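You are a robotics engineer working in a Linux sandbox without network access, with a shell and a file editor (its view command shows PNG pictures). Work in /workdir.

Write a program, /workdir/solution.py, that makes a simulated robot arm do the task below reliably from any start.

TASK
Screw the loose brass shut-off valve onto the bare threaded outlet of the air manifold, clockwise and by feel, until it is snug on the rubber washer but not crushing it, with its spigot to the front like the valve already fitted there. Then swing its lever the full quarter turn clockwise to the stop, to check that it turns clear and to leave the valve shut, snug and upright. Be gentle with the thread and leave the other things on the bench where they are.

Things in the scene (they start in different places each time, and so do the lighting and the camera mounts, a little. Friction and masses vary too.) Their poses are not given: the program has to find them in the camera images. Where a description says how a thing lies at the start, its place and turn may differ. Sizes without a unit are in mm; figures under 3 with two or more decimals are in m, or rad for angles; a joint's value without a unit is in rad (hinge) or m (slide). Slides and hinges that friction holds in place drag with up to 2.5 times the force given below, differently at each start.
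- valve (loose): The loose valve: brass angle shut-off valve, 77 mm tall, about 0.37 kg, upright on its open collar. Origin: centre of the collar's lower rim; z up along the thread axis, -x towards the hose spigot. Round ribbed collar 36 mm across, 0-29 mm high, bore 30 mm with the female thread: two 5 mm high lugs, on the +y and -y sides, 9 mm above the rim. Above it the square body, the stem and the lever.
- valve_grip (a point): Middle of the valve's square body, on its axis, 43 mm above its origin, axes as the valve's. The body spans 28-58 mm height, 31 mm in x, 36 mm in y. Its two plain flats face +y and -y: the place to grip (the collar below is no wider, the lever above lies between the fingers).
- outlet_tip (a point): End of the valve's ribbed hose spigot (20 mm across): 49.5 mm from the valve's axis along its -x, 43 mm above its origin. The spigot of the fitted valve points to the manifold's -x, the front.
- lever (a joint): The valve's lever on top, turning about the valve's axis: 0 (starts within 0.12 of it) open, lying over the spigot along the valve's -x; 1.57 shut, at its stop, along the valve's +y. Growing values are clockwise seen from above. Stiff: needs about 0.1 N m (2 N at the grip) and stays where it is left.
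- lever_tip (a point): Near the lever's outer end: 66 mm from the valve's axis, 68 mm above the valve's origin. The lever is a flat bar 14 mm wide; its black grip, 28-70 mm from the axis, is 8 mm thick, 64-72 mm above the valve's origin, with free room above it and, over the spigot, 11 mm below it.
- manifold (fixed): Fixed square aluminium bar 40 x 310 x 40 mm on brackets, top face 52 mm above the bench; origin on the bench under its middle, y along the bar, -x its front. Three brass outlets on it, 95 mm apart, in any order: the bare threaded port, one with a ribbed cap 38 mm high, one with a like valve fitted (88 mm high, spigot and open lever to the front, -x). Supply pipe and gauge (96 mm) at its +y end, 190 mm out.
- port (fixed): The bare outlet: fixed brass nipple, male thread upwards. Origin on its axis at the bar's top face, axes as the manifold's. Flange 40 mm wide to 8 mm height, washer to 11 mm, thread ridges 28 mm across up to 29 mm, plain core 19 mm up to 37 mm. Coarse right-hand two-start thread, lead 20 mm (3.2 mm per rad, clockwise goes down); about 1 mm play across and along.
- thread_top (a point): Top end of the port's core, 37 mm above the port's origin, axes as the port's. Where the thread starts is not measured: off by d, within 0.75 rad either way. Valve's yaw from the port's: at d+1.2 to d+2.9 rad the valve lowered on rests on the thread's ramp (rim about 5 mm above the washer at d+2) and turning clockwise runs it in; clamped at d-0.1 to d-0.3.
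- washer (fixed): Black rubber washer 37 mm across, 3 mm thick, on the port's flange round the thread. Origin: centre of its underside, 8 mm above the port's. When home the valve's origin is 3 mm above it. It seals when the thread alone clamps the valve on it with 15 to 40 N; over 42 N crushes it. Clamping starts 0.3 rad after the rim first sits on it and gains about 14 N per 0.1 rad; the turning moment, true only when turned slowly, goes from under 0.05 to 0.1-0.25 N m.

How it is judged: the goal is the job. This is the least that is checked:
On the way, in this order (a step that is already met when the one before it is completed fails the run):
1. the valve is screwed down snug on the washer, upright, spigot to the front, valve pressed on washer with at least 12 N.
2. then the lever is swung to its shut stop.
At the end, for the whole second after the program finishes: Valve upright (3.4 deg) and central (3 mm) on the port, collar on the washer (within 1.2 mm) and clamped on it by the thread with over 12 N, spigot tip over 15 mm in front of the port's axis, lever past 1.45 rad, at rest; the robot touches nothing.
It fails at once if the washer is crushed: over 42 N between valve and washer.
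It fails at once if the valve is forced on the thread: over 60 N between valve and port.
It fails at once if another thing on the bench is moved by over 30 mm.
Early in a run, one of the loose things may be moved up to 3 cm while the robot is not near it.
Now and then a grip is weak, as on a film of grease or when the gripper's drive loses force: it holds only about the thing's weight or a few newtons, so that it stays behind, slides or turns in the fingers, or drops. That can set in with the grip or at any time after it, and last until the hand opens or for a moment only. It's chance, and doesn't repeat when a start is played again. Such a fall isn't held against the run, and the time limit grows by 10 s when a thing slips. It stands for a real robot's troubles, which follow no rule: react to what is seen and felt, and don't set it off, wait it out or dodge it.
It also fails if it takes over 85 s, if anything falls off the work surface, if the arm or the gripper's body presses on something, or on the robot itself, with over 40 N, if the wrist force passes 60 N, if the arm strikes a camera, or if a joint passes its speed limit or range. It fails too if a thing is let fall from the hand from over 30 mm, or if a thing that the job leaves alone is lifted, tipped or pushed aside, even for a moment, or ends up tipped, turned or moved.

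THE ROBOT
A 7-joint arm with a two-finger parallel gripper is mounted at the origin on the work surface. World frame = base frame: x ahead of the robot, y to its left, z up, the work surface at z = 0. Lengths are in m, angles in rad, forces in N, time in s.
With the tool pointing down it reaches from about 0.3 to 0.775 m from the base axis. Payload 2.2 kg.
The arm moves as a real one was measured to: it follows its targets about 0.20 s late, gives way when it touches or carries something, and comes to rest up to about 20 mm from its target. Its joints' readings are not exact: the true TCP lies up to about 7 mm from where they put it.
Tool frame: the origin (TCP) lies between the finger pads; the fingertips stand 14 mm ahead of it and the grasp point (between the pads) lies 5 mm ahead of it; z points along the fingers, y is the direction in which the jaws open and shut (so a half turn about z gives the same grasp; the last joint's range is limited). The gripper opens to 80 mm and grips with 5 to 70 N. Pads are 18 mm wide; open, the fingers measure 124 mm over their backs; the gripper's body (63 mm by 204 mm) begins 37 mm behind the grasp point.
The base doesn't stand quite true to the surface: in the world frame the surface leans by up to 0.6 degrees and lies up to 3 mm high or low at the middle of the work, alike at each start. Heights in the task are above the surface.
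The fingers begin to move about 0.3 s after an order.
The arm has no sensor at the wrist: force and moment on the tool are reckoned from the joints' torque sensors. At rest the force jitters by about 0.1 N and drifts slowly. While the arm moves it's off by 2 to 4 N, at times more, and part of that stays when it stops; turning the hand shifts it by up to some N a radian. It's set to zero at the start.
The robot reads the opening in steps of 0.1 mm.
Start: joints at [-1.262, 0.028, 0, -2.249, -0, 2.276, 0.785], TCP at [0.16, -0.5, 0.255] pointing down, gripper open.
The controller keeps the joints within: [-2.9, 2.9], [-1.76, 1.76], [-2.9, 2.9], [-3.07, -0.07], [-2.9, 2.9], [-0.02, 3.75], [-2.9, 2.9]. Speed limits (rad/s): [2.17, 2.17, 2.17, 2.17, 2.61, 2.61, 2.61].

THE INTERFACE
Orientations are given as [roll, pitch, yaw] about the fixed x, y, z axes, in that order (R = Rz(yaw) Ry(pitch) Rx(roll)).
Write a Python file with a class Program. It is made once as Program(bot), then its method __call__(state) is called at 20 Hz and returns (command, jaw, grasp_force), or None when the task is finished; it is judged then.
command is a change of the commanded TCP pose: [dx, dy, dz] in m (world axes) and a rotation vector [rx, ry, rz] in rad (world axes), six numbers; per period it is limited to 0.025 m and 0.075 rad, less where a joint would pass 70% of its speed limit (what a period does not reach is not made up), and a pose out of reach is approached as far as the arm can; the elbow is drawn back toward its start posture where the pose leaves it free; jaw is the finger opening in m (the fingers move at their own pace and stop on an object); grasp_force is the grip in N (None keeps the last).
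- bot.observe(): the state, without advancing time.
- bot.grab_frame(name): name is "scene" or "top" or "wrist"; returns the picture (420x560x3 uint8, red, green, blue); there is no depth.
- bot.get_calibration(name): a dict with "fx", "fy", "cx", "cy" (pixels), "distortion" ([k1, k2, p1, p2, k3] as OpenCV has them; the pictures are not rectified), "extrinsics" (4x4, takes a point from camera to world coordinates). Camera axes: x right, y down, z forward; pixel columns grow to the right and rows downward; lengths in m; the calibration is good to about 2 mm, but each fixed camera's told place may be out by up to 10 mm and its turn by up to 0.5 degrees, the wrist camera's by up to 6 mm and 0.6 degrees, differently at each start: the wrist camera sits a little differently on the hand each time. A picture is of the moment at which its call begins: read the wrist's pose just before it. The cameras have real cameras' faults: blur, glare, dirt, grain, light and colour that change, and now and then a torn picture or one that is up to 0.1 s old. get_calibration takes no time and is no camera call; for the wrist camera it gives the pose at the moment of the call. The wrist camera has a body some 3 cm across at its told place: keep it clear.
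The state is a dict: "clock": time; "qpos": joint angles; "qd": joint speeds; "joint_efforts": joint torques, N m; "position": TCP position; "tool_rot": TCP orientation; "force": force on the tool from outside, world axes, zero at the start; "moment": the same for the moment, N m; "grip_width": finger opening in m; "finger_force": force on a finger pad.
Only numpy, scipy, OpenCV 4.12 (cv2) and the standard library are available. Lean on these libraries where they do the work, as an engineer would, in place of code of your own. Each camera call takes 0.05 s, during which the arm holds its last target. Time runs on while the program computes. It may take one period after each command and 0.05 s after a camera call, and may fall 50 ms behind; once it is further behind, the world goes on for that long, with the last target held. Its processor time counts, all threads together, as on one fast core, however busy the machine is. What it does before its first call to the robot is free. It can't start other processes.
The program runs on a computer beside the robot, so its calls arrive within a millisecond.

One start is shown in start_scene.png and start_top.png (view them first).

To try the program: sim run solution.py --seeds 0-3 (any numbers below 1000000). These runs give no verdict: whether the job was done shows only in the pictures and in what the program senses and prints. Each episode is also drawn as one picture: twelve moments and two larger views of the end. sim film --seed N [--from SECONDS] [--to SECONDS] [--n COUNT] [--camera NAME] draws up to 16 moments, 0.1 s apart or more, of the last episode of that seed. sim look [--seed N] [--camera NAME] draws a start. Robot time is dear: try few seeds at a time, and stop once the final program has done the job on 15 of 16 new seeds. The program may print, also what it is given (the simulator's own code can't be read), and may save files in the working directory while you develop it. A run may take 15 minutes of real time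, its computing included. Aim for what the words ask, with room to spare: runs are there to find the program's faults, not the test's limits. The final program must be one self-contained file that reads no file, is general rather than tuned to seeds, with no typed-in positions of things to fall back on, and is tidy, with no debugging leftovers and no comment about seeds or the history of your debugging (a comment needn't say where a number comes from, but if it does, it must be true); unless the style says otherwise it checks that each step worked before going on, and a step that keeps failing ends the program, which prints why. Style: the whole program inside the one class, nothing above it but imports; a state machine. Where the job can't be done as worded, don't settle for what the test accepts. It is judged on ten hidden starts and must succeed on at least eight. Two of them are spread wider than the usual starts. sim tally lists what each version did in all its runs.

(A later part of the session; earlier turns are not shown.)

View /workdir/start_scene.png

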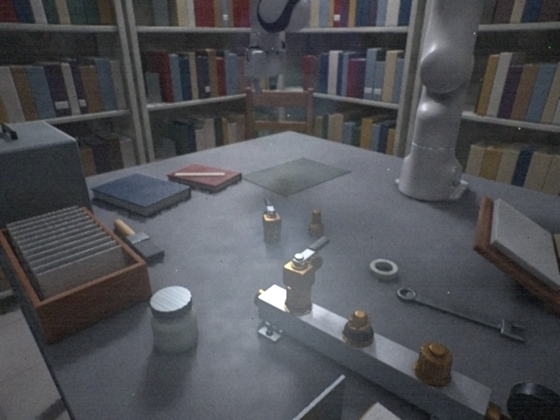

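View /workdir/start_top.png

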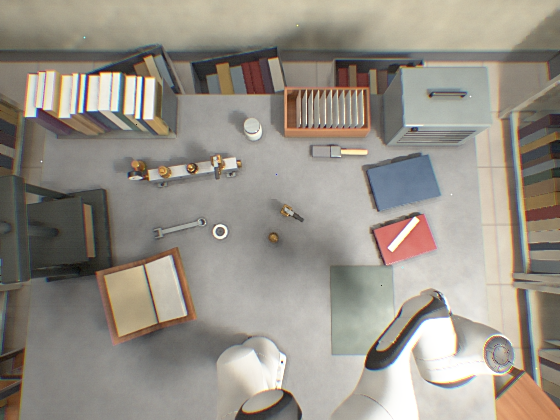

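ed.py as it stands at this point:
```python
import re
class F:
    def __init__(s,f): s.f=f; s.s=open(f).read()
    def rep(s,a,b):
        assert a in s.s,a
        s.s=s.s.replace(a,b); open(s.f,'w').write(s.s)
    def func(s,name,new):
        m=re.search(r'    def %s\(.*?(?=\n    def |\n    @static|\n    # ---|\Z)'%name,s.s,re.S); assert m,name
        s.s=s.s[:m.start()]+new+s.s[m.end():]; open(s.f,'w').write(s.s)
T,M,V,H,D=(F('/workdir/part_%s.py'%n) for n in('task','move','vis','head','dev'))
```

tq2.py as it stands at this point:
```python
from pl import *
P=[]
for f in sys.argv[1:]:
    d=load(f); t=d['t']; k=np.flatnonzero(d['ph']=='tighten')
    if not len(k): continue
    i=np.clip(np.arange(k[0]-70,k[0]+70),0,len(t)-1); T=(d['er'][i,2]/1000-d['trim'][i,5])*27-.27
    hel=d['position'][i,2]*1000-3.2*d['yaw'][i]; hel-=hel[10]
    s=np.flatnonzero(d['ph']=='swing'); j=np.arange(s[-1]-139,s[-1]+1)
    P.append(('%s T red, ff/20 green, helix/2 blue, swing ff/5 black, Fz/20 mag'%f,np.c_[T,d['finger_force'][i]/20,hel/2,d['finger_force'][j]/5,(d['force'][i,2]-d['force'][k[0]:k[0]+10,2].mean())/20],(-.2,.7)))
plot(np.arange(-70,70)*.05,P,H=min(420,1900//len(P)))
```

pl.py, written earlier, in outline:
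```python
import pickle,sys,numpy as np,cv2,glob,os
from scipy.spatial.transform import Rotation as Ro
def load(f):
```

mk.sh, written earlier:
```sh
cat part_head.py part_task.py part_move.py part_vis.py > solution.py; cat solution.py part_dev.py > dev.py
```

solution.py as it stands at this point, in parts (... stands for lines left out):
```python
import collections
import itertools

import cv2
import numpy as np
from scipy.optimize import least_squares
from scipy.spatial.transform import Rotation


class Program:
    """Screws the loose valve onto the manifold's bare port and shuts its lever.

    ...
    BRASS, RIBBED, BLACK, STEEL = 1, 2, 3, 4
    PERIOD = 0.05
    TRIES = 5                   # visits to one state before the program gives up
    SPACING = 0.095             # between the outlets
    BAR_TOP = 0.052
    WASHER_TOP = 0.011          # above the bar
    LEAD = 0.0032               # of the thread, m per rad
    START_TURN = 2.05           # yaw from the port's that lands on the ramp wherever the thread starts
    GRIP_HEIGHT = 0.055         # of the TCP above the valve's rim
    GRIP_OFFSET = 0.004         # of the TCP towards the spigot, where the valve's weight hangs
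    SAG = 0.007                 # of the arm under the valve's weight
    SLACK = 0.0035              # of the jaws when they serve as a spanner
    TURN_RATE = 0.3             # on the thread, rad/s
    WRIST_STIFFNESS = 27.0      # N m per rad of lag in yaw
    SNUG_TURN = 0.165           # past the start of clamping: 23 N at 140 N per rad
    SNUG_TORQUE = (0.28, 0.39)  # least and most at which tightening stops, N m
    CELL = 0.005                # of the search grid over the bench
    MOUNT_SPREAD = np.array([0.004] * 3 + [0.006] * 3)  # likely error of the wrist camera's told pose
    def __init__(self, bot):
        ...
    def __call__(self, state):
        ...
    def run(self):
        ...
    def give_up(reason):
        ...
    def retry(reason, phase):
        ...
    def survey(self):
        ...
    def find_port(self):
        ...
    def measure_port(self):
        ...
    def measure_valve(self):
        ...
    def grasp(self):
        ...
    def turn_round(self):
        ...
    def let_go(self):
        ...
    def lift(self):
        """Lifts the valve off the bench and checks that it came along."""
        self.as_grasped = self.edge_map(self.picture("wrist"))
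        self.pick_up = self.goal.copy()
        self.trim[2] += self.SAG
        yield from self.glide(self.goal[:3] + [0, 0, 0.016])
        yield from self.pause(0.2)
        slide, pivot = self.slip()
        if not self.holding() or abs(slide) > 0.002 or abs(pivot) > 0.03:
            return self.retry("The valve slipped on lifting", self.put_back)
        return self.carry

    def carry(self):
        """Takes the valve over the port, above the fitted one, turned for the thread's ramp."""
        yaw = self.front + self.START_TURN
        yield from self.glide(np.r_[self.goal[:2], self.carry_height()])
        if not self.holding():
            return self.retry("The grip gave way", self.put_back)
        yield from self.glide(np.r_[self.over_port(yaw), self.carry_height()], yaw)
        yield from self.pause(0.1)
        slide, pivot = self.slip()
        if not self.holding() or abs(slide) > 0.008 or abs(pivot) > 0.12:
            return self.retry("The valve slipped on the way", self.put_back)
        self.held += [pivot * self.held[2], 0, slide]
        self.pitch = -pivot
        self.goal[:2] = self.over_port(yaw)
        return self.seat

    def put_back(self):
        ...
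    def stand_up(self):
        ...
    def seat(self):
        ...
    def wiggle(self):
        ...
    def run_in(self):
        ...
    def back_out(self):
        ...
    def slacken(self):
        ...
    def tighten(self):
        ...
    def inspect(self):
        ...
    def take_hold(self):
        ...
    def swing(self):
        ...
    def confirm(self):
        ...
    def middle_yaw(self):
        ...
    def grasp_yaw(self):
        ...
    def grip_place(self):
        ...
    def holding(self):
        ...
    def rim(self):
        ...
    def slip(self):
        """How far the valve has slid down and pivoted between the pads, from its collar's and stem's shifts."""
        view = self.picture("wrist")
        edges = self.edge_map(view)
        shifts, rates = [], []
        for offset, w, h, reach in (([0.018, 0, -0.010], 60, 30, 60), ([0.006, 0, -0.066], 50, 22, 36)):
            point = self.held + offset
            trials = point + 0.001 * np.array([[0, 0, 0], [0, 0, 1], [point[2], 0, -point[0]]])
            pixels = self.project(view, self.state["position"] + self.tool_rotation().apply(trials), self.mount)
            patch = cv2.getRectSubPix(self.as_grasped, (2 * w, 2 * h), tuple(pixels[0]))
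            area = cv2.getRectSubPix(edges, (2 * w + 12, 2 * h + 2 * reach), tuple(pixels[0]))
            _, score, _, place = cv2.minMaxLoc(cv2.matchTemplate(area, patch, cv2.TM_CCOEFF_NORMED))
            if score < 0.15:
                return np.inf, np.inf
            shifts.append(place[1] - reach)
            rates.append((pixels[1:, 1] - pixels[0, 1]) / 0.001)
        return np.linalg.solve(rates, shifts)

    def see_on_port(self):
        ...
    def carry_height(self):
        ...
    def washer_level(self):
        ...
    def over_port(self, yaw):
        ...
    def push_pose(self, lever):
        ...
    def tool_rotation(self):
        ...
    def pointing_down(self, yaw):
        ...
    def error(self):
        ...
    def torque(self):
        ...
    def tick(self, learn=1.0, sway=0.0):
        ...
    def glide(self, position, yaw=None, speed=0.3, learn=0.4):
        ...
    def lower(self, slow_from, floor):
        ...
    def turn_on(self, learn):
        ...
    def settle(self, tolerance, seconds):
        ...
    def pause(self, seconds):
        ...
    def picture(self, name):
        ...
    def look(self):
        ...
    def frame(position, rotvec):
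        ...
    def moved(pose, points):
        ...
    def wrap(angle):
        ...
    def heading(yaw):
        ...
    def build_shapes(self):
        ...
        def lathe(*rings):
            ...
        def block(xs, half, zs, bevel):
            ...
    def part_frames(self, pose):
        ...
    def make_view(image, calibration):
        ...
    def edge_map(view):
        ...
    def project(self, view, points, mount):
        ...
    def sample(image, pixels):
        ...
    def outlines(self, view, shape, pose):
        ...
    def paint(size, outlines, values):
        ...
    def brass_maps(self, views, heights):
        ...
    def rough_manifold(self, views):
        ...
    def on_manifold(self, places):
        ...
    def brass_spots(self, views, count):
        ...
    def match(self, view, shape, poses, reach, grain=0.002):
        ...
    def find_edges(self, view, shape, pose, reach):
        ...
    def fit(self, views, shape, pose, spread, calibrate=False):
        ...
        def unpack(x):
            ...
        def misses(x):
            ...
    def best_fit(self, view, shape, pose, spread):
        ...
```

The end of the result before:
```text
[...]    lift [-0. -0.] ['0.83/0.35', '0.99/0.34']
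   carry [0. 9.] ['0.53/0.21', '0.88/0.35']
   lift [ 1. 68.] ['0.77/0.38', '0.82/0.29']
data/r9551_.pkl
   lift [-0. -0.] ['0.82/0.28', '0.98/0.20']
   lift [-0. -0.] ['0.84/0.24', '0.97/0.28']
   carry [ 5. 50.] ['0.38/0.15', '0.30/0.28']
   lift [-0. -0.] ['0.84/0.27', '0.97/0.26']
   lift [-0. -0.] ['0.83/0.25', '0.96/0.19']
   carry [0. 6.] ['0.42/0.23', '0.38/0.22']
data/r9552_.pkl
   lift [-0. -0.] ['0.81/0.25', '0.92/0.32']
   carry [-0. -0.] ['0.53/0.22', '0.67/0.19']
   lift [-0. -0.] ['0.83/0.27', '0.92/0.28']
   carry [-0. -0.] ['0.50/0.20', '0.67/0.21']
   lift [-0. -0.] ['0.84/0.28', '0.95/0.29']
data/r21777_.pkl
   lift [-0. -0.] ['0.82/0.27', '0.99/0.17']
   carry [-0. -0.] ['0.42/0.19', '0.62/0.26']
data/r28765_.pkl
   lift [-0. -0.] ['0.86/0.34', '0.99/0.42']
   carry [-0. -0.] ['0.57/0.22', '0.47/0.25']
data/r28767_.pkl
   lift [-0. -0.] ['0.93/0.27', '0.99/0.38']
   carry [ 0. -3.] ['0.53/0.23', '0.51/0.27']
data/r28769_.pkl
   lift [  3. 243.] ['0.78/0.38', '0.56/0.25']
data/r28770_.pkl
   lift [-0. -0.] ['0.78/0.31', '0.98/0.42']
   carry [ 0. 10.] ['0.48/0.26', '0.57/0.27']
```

```bash
cd /workdir && python3 - <<'E'
from ed import *
H.rep("import least_squares","import least_squares, nnls")
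T.rep("""        return np.linalg.solve(rates, shifts)
""","""        if abs(shifts[0]) <= 2:
            return 0.0, 0.0
        trust = np.array([1, 0.3])
        return nnls(trust[:, None] * rates, trust * shifts)[0]
""")
T.rep("abs(slide) > 0.002 or abs(pivot) > 0.03","slide > 0.002 or pivot > 0.03")
T.rep("abs(slide) > 0.008 or abs(pivot) > 0.12","slide > 0.008 or pivot > 0.12")
E
sh mk.sh
cat > inj_common.py <<'E'

_Q = Program
class Program(_Q):
    def pivot_in_hand(s, a):
        s.jaw = 0.045; yield from s.pause(0.5)
        for _ in range(10):
            s.pitch -= a/10; yield s.tick(0.4)
        yield from s.settle(0.001, 1.0)
        s.jaw = 0; yield from s.pause(0.7)
        s.trim[2] += s.SAG
        yield from s.glide(s.goal[:3] + [0, 0, 0.02])
        for _ in range(10):
            s.pitch += a/10; yield s.tick(0.4)
        yield from s.pause(0.3)
E
cat dev.py inj_common.py - > inj1.py <<'E'
    def lift(s):
        if s.visits[s.lift] > 1: return (yield from super().lift())
        s.as_grasped = s.edge_map(s.picture("wrist")); s.pick_up = s.goal.copy()
        yield from s.pivot_in_hand(0.3)
        s.slip(); return s.put_back
    def tighten(s):
        if s.visits[s.tighten] > 1: return (yield from super().tighten())
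        s.SNUG_TORQUE = (0.08, 0.08); r = yield from super().tighten()
        s.SNUG_TORQUE = _Q.SNUG_TORQUE; s.snug_torque = None; return r
E
cat dev.py inj_common.py - > inj2.py <<'E'
    def lift(s):
        s.as_grasped = s.edge_map(s.picture("wrist")); s.pick_up = s.goal.copy()
        yield from s.pivot_in_hand(0.09)
        return s.carry
E
(sim run inj1.py --seeds 10 > o1.txt &  sim run inj2.py --seeds 9 > o2.txt; wait); cat o1.txt o2.txt; python3 tq2.py $(grep -ho 'data/r.*pkl' o1.txt o2.txt)
```

```text
seed 10: ran (80.15 s, 1.55 s of it while the program computed)
  peaks (forces smoothed over 0.04 s; joint_speed as a share of its limit): {'wrist_N': 5.25, 'joint_speed': 0.55}
  printed:
    log data/r9666_.pkl
    [0.0] survey 
       match valve 0.59 [ 0.4073 -0.0332  4.3982  0.06  ]
       match valve 0.67 [ 0.5327 -0.2006  5.0265  0.06  ]
       match valve 0.38 [ 0.6095 -0.0687  3.4558  0.06  ]
       match valve 0.32 [0.239  0.282  0.6283 0.06  ]
    [3.0] find_port 
    [6.3] measure_port 
       fit port 2 0.99 [ 0.6579  0.1777  0.054   0.      0.     -0.16    0.    ]
    [11.8] measure_valve 
       match valve 0.87 [ 0.5468 -0.2204  5.1765  0.06  ]
       fit valve 1 0.84 [ 0.5453 -0.2196 -0.0027  0.      0.      5.1967  0.0732]
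       fit valve 2 0.8 [ 0.547  -0.219  -0.0021  0.      0.      5.2034  0.0749]
    [17.1] grasp 
    [20.3] lift 
       slip [0.     0.3875]
    [24.3] put_back 
       slip [0.     0.3875]
    [26.3] stand_up 
       slip [0.0007 0.3615]
    [27.4] let_go 
    [29.0] measure_valve 
       match valve 0.89 [ 0.5496 -0.2349  5.2034  0.0749]
       fit valve 1 0.86 [ 0.55   -0.2341 -0.0034  0.      0.      5.1896  0.068 ]
       fit valve 2 0.81 [ 0.55   -0.2339 -0.0026  0.      0.      5.2004  0.0724]
    [33.3] grasp 
    [36.5] lift 
       slip (0.0, 0.0)
    [37.2] carry 
       slip (0.0, 0.0)
    [41.1] seat ('rim 94.9 yaw 2.05', array([0.6516, 0.1768, 0.1561]), array([0.6579, 0.1777]))
    [44.4] wiggle ('rim 16.6 yaw 2.05', array([0.658 , 0.1776, 0.0778]), array([0.6579, 0.1777]))
    [45.8] run_in ('rim 7.2 yaw 2.04', array([0.6565, 0.1787, 0.0684]), array([0.6566, 0.1786]))
    [53.5] slacken 
    [53.5] tighten 
    [55.4] inspect 
       match fitted 0.9 [ 0.6562  0.1784 -0.4493  0.08  ]
       fit fitted 1 0.7 [ 0.6567  0.1779  0.0614  0.      0.     -0.5014  0.0704]
    The jaws gave way; going on with take_hold.
    [59.1] take_hold 
    [64.2] tighten 
    [66.2] inspect 
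       match fitted 0.91 [ 0.6567  0.1779 -0.5509  0.08  ]
       fit fitted 1 0.66 [ 0.6567  0.1779  0.0615  0.      0.     -0.5955  0.07  ]
    [69.8] swing 
    [78.0] confirm 
       match fitted 0.85 [ 0.6567  0.1779 -0.5955  1.52  ]
       fit fitted 1 0.64 [ 0.6577  0.1778  0.063   0.      0.     -0.5903  1.5366]
    Done: snug at 0.42 N m, spigot -0.42 rad from the front, lever at 1.54 rad.
    [78.4] end 
seed 10 drawn, picture: /workdir/pics/film_28_10.png
1 run
seed 9: ran (85.67 s, 1.07 s of it while the program computed)
  peaks (forces smoothed over 0.04 s; joint_speed as a share of its limit): {'wrist_N': 5.17, 'joint_speed': 0.48}
  printed:
    log data/r9667_.pkl
    [0.0] survey 
       match valve 0.76 [ 0.6078 -0.1794  1.2566  0.06  ]
       match valve 0.5 [0.6613 0.2254 1.885  0.06  ]
       match valve 0.33 [ 0.6774 -0.0668  5.969   0.06  ]
       match valve 0.42 [ 0.4166 -0.0487  2.8274  0.06  ]
       match valve 0.25 [0.2537 0.2464 2.5133 0.06  ]
    [3.1] find_port 
    [6.5] measure_port 
       fit port 2 1.0 [0.6579 0.095  0.0575 0.     0.     0.16   0.    ]
    [11.1] measure_valve 
       match valve 0.86 [ 0.6012 -0.1646  1.4066  0.06  ]
       fit valve 1 0.84 [ 0.6042 -0.1647  0.001   0.      0.      1.3846  0.0989]
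       fit valve 2 0.76 [ 0.6048 -0.1641  0.002   0.      0.      1.3955  0.0981]
    [17.0] grasp 
    [20.8] lift 
    [24.8] carry 
       slip [0.     0.1384]
    The valve slipped on the way; going on with put_back.
    [27.3] put_back 
       slip [0.     0.1267]
    [34.5] stand_up 
       slip [0.     0.1275]
    [35.6] let_go 
    [37.2] measure_valve 
       match valve 0.85 [ 0.6111 -0.1599  1.3955  0.0981]
       fit valve 1 0.84 [ 0.6104 -0.1589  0.001   0.      0.      1.3901  0.0958]
       fit valve 2 0.76 [ 0.6108 -0.1585  0.002   0.      0.      1.3981  0.092 ]
    [42.2] grasp 
    [45.4] lift 
    [49.4] carry 
       slip [0.0005 0.1311]
    The valve slipped on the way; going on with put_back.
    [51.9] put_back 
       slip [0.0003 0.1221]
    [59.1] stand_up 
       slip [0.0003 0.122 ]
    [60.1] let_go 
    [61.7] measure_valve 
       match valve 0.85 [ 0.617  -0.1523  1.3981  0.092 ]
       fit valve 1 0.84 [ 0.6161 -0.1528  0.0009  0.      0.      1.4027  0.0969]
       fit valve 2 0.77 [ 0.6163 -0.1525  0.0017  0.      0.      1.4079  0.0922]
    [66.6] grasp 
    [69.7] lift 
    [73.8] carry 
       slip [0.0005 0.1309]
    The valve slipped on the way; going on with put_back.
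    [76.2] put_back 
       slip [0.0003 0.1219]
    [83.3] stand_up 
    Stopped: stand_up keeps failing.
    [84.4] end 
seed 9 drawn, picture: /workdir/pics/film_27_9.png
1 run
```

```bash
cd /workdir && python3 - <<'E'
from pl import *
for f in ['data/r9666_.pkl','data/r9667_.pkl']:
    d=load(f); m=np.flatnonzero(d['ph']=='lift'); w=d['grip_width']
    a=m[0]; k=[i for i in m if w[i]>0.04][0]; b=[i for i in m if i>k and w[i]<0.036][0]
    Ra,Rb=d['R'][a],d['R'][b]; h=np.array([.004,0,.055]); P=d['position'][a]+Ra.apply(h)
    print((Rb.inv()*Ra).as_rotvec(), (Rb.inv().apply(P-d['position'][b])-h)*1000)
E
```

View /workdir/m.png

```text
[-0.003  0.304 -0.   ] [13.842  1.778 -5.059]
[-0.     0.093 -0.   ] [ 5.558  1.067 -1.775]
```

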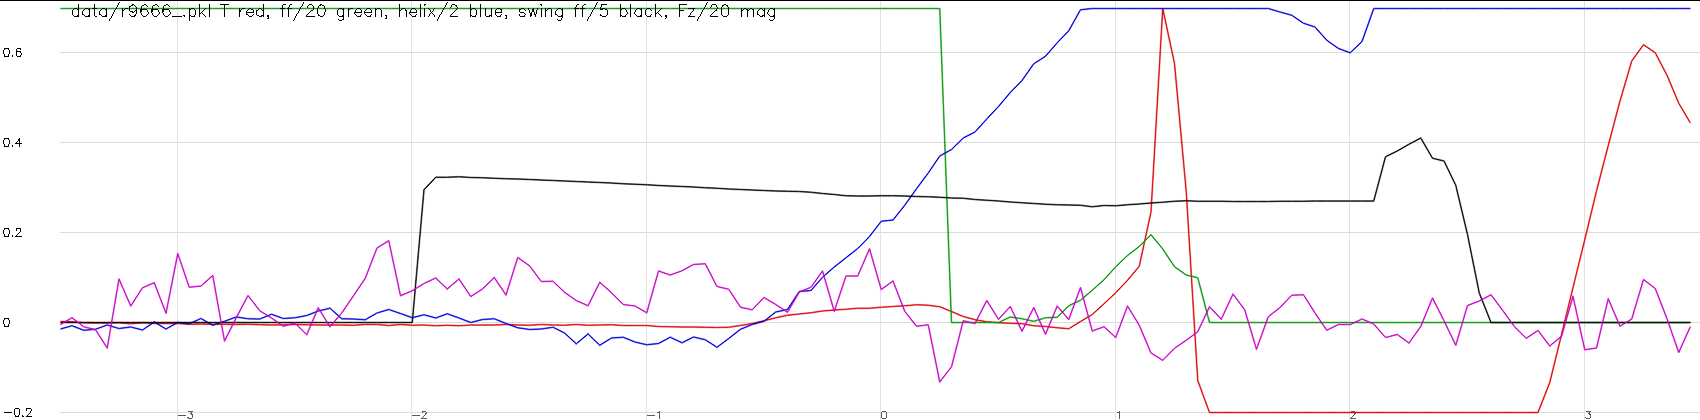

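```bash
cd /workdir && python3 - <<'E'
from ed import *
T.rep("pivot > 0.12","pivot > 0.15")
T.rep("[pivot * self.held[2], 0, slide]","[pivot * (self.held[2] - 0.005), 0, slide]")
E
sh mk.sh
cat dev.py inj_common.py - > inj1.py <<'E'
    def lift(s):
        if s.visits[s.lift] > 1: return (yield from super().lift())
        s.as_grasped = s.edge_map(s.picture("wrist")); s.pick_up = s.goal.copy()
        yield from s.pivot_in_hand(0.085)
        return s.carry
    def run_in(s):
        s.grip = 5.0
        return (yield from super().run_in())
    def take_hold(s):
        s.grip = 50.0
        return (yield from super().take_hold())
E
cat dev.py inj_common.py - > inj2.py <<'E'
    def run_in(s):
        r = yield from super().run_in()
        return s.back_out if s.visits[s.run_in] == 1 else r
    def measure_valve(s):
        r = yield from super().measure_valve()
        return None if s.visits[s.back_out] else r
E
(sim run inj1.py --seeds 9 > o1.txt &  sim run inj2.py --seeds 4 > o2.txt; wait); cat o1.txt o2.txt; python3 pl.py $(grep -ho 'data/r.*pkl' o1.txt) 26 56
```

View /workdir/m.png

```text
seed 9: ran (53.17 s, 1.47 s of it while the program computed)
  peaks (forces smoothed over 0.04 s; joint_speed as a share of its limit): {'wrist_N': 6.08, 'joint_speed': 0.49}
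  printed:
    log data/r16818_.pkl
    [0.0] survey 
       match valve 0.76 [ 0.6078 -0.1794  1.2566  0.06  ]
       match valve 0.5 [0.6613 0.2254 1.885  0.06  ]
       match valve 0.33 [ 0.6774 -0.0668  5.969   0.06  ]
       match valve 0.42 [ 0.4166 -0.0487  2.8274  0.06  ]
       match valve 0.25 [0.2537 0.2464 2.5133 0.06  ]
    [3.1] find_port 
    [6.6] measure_port 
       fit port 2 1.0 [0.6579 0.095  0.0576 0.     0.     0.16   0.    ]
    [11.2] measure_valve 
       match valve 0.86 [ 0.6012 -0.1646  1.4066  0.06  ]
       fit valve 1 0.85 [ 0.6042 -0.1648  0.001   0.      0.      1.3841  0.099 ]
       fit valve 2 0.77 [ 0.6048 -0.1641  0.0019  0.      0.      1.3953  0.0981]
    [17.1] grasp 
    [20.9] lift 
    [24.9] carry 
       slip [0.     0.1267]
    [27.4] seat ('rim 96.3 yaw 2.05', array([0.647 , 0.1005, 0.1617]), array([0.6579, 0.095 ]))
    [31.3] run_in ('rim 4.0 yaw 2.03', array([0.6587, 0.0948, 0.0684]), array([0.6579, 0.095 ]))
    [37.1] slacken 
    [37.1] tighten 
    [38.9] inspect 
       match fitted 0.75 [0.6585 0.0942 0.4589 0.16  ]
       fit fitted 1 0.7 [0.6569 0.0947 0.0639 0.     0.     0.4318 0.1101]
    [42.6] swing 
    [51.0] confirm 
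       match fitted 0.91 [0.6558 0.0963 0.4318 1.6   ]
       fit fitted 1 0.72 [0.6566 0.0952 0.066  0.     0.     0.4127 1.5764]
    Done: snug at 0.32 N m, spigot +0.33 rad from the front, lever at 1.58 rad.
    [51.4] end 
seed 9 drawn, picture: /workdir/pics/film_29_9.png
1 run
seed 4: ran (54.25 s, 1.05 s of it while the program computed)
  peaks (forces smoothed over 0.04 s; joint_speed as a share of its limit): {'wrist_N': 6.75, 'joint_speed': 0.48}
  printed:
    log data/r16822_.pkl
    [0.0] survey 
       match valve 0.6 [ 0.4537 -0.0049  5.3407  0.06  ]
       match valve 0.79 [ 0.6284 -0.3708  5.0265  0.06  ]
       match valve 0.59 [ 0.6989 -0.0967  3.7699  0.06  ]
       match valve 0.81 [ 0.631  -0.3709  5.0265  0.06  ]
       match valve 0.46 [ 0.6735 -0.1815  2.1991  0.06  ]
    [2.9] find_port 
    [6.0] measure_port 
       fit port 2 0.99 [ 0.71   0.     0.052  0.     0.    -0.2    0.   ]
    [10.8] measure_valve 
       match valve 0.83 [ 0.6334 -0.3603  5.1765  0.06  ]
       fit valve 1 0.78 [ 0.6315 -0.3624 -0.0038  0.      0.      5.1419  0.0661]
       fit valve 2 0.75 [ 0.6332 -0.3618 -0.003   0.      0.      5.1471  0.065 ]
    [16.3] grasp 
    [19.6] lift 
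       slip (0.0, 0.0)
    [20.3] carry 
       slip (0.0, 0.0)
    [24.3] seat ('rim 94.8 yaw 2.05', array([0.7024, 0.0005, 0.1548]), array([0.71, 0.  ]))
    [27.5] wiggle ('rim 16.3 yaw 2.05', array([0.7102, 0.0001, 0.0763]), array([0.71, 0.  ]))
    [30.7] run_in ('rim 4.2 yaw 2.03', array([0.7089, 0.0017, 0.0642]), array([0.7091, 0.0018]))
    [34.7] back_out ('rim 1.0 yaw 0.84', array([0.7113, 0.0017, 0.061 ]), array([0.7106, 0.0018]))
    [37.2] put_back 
       slip (0.0, 0.0)
    [46.3] let_go 
    [47.9] measure_valve 
       match valve 0.87 [ 0.6337 -0.3637  5.1471  0.065 ]
       fit valve 1 0.81 [ 0.6343 -0.3634 -0.0046  0.      0.      5.1441  0.0656]
       fit valve 2 0.77 [ 0.6344 -0.3631 -0.0036  0.      0.      5.1465  0.063 ]
    [52.7] end 
seed 4 drawn, picture: /workdir/pics/film_30_4.png
1 run
```

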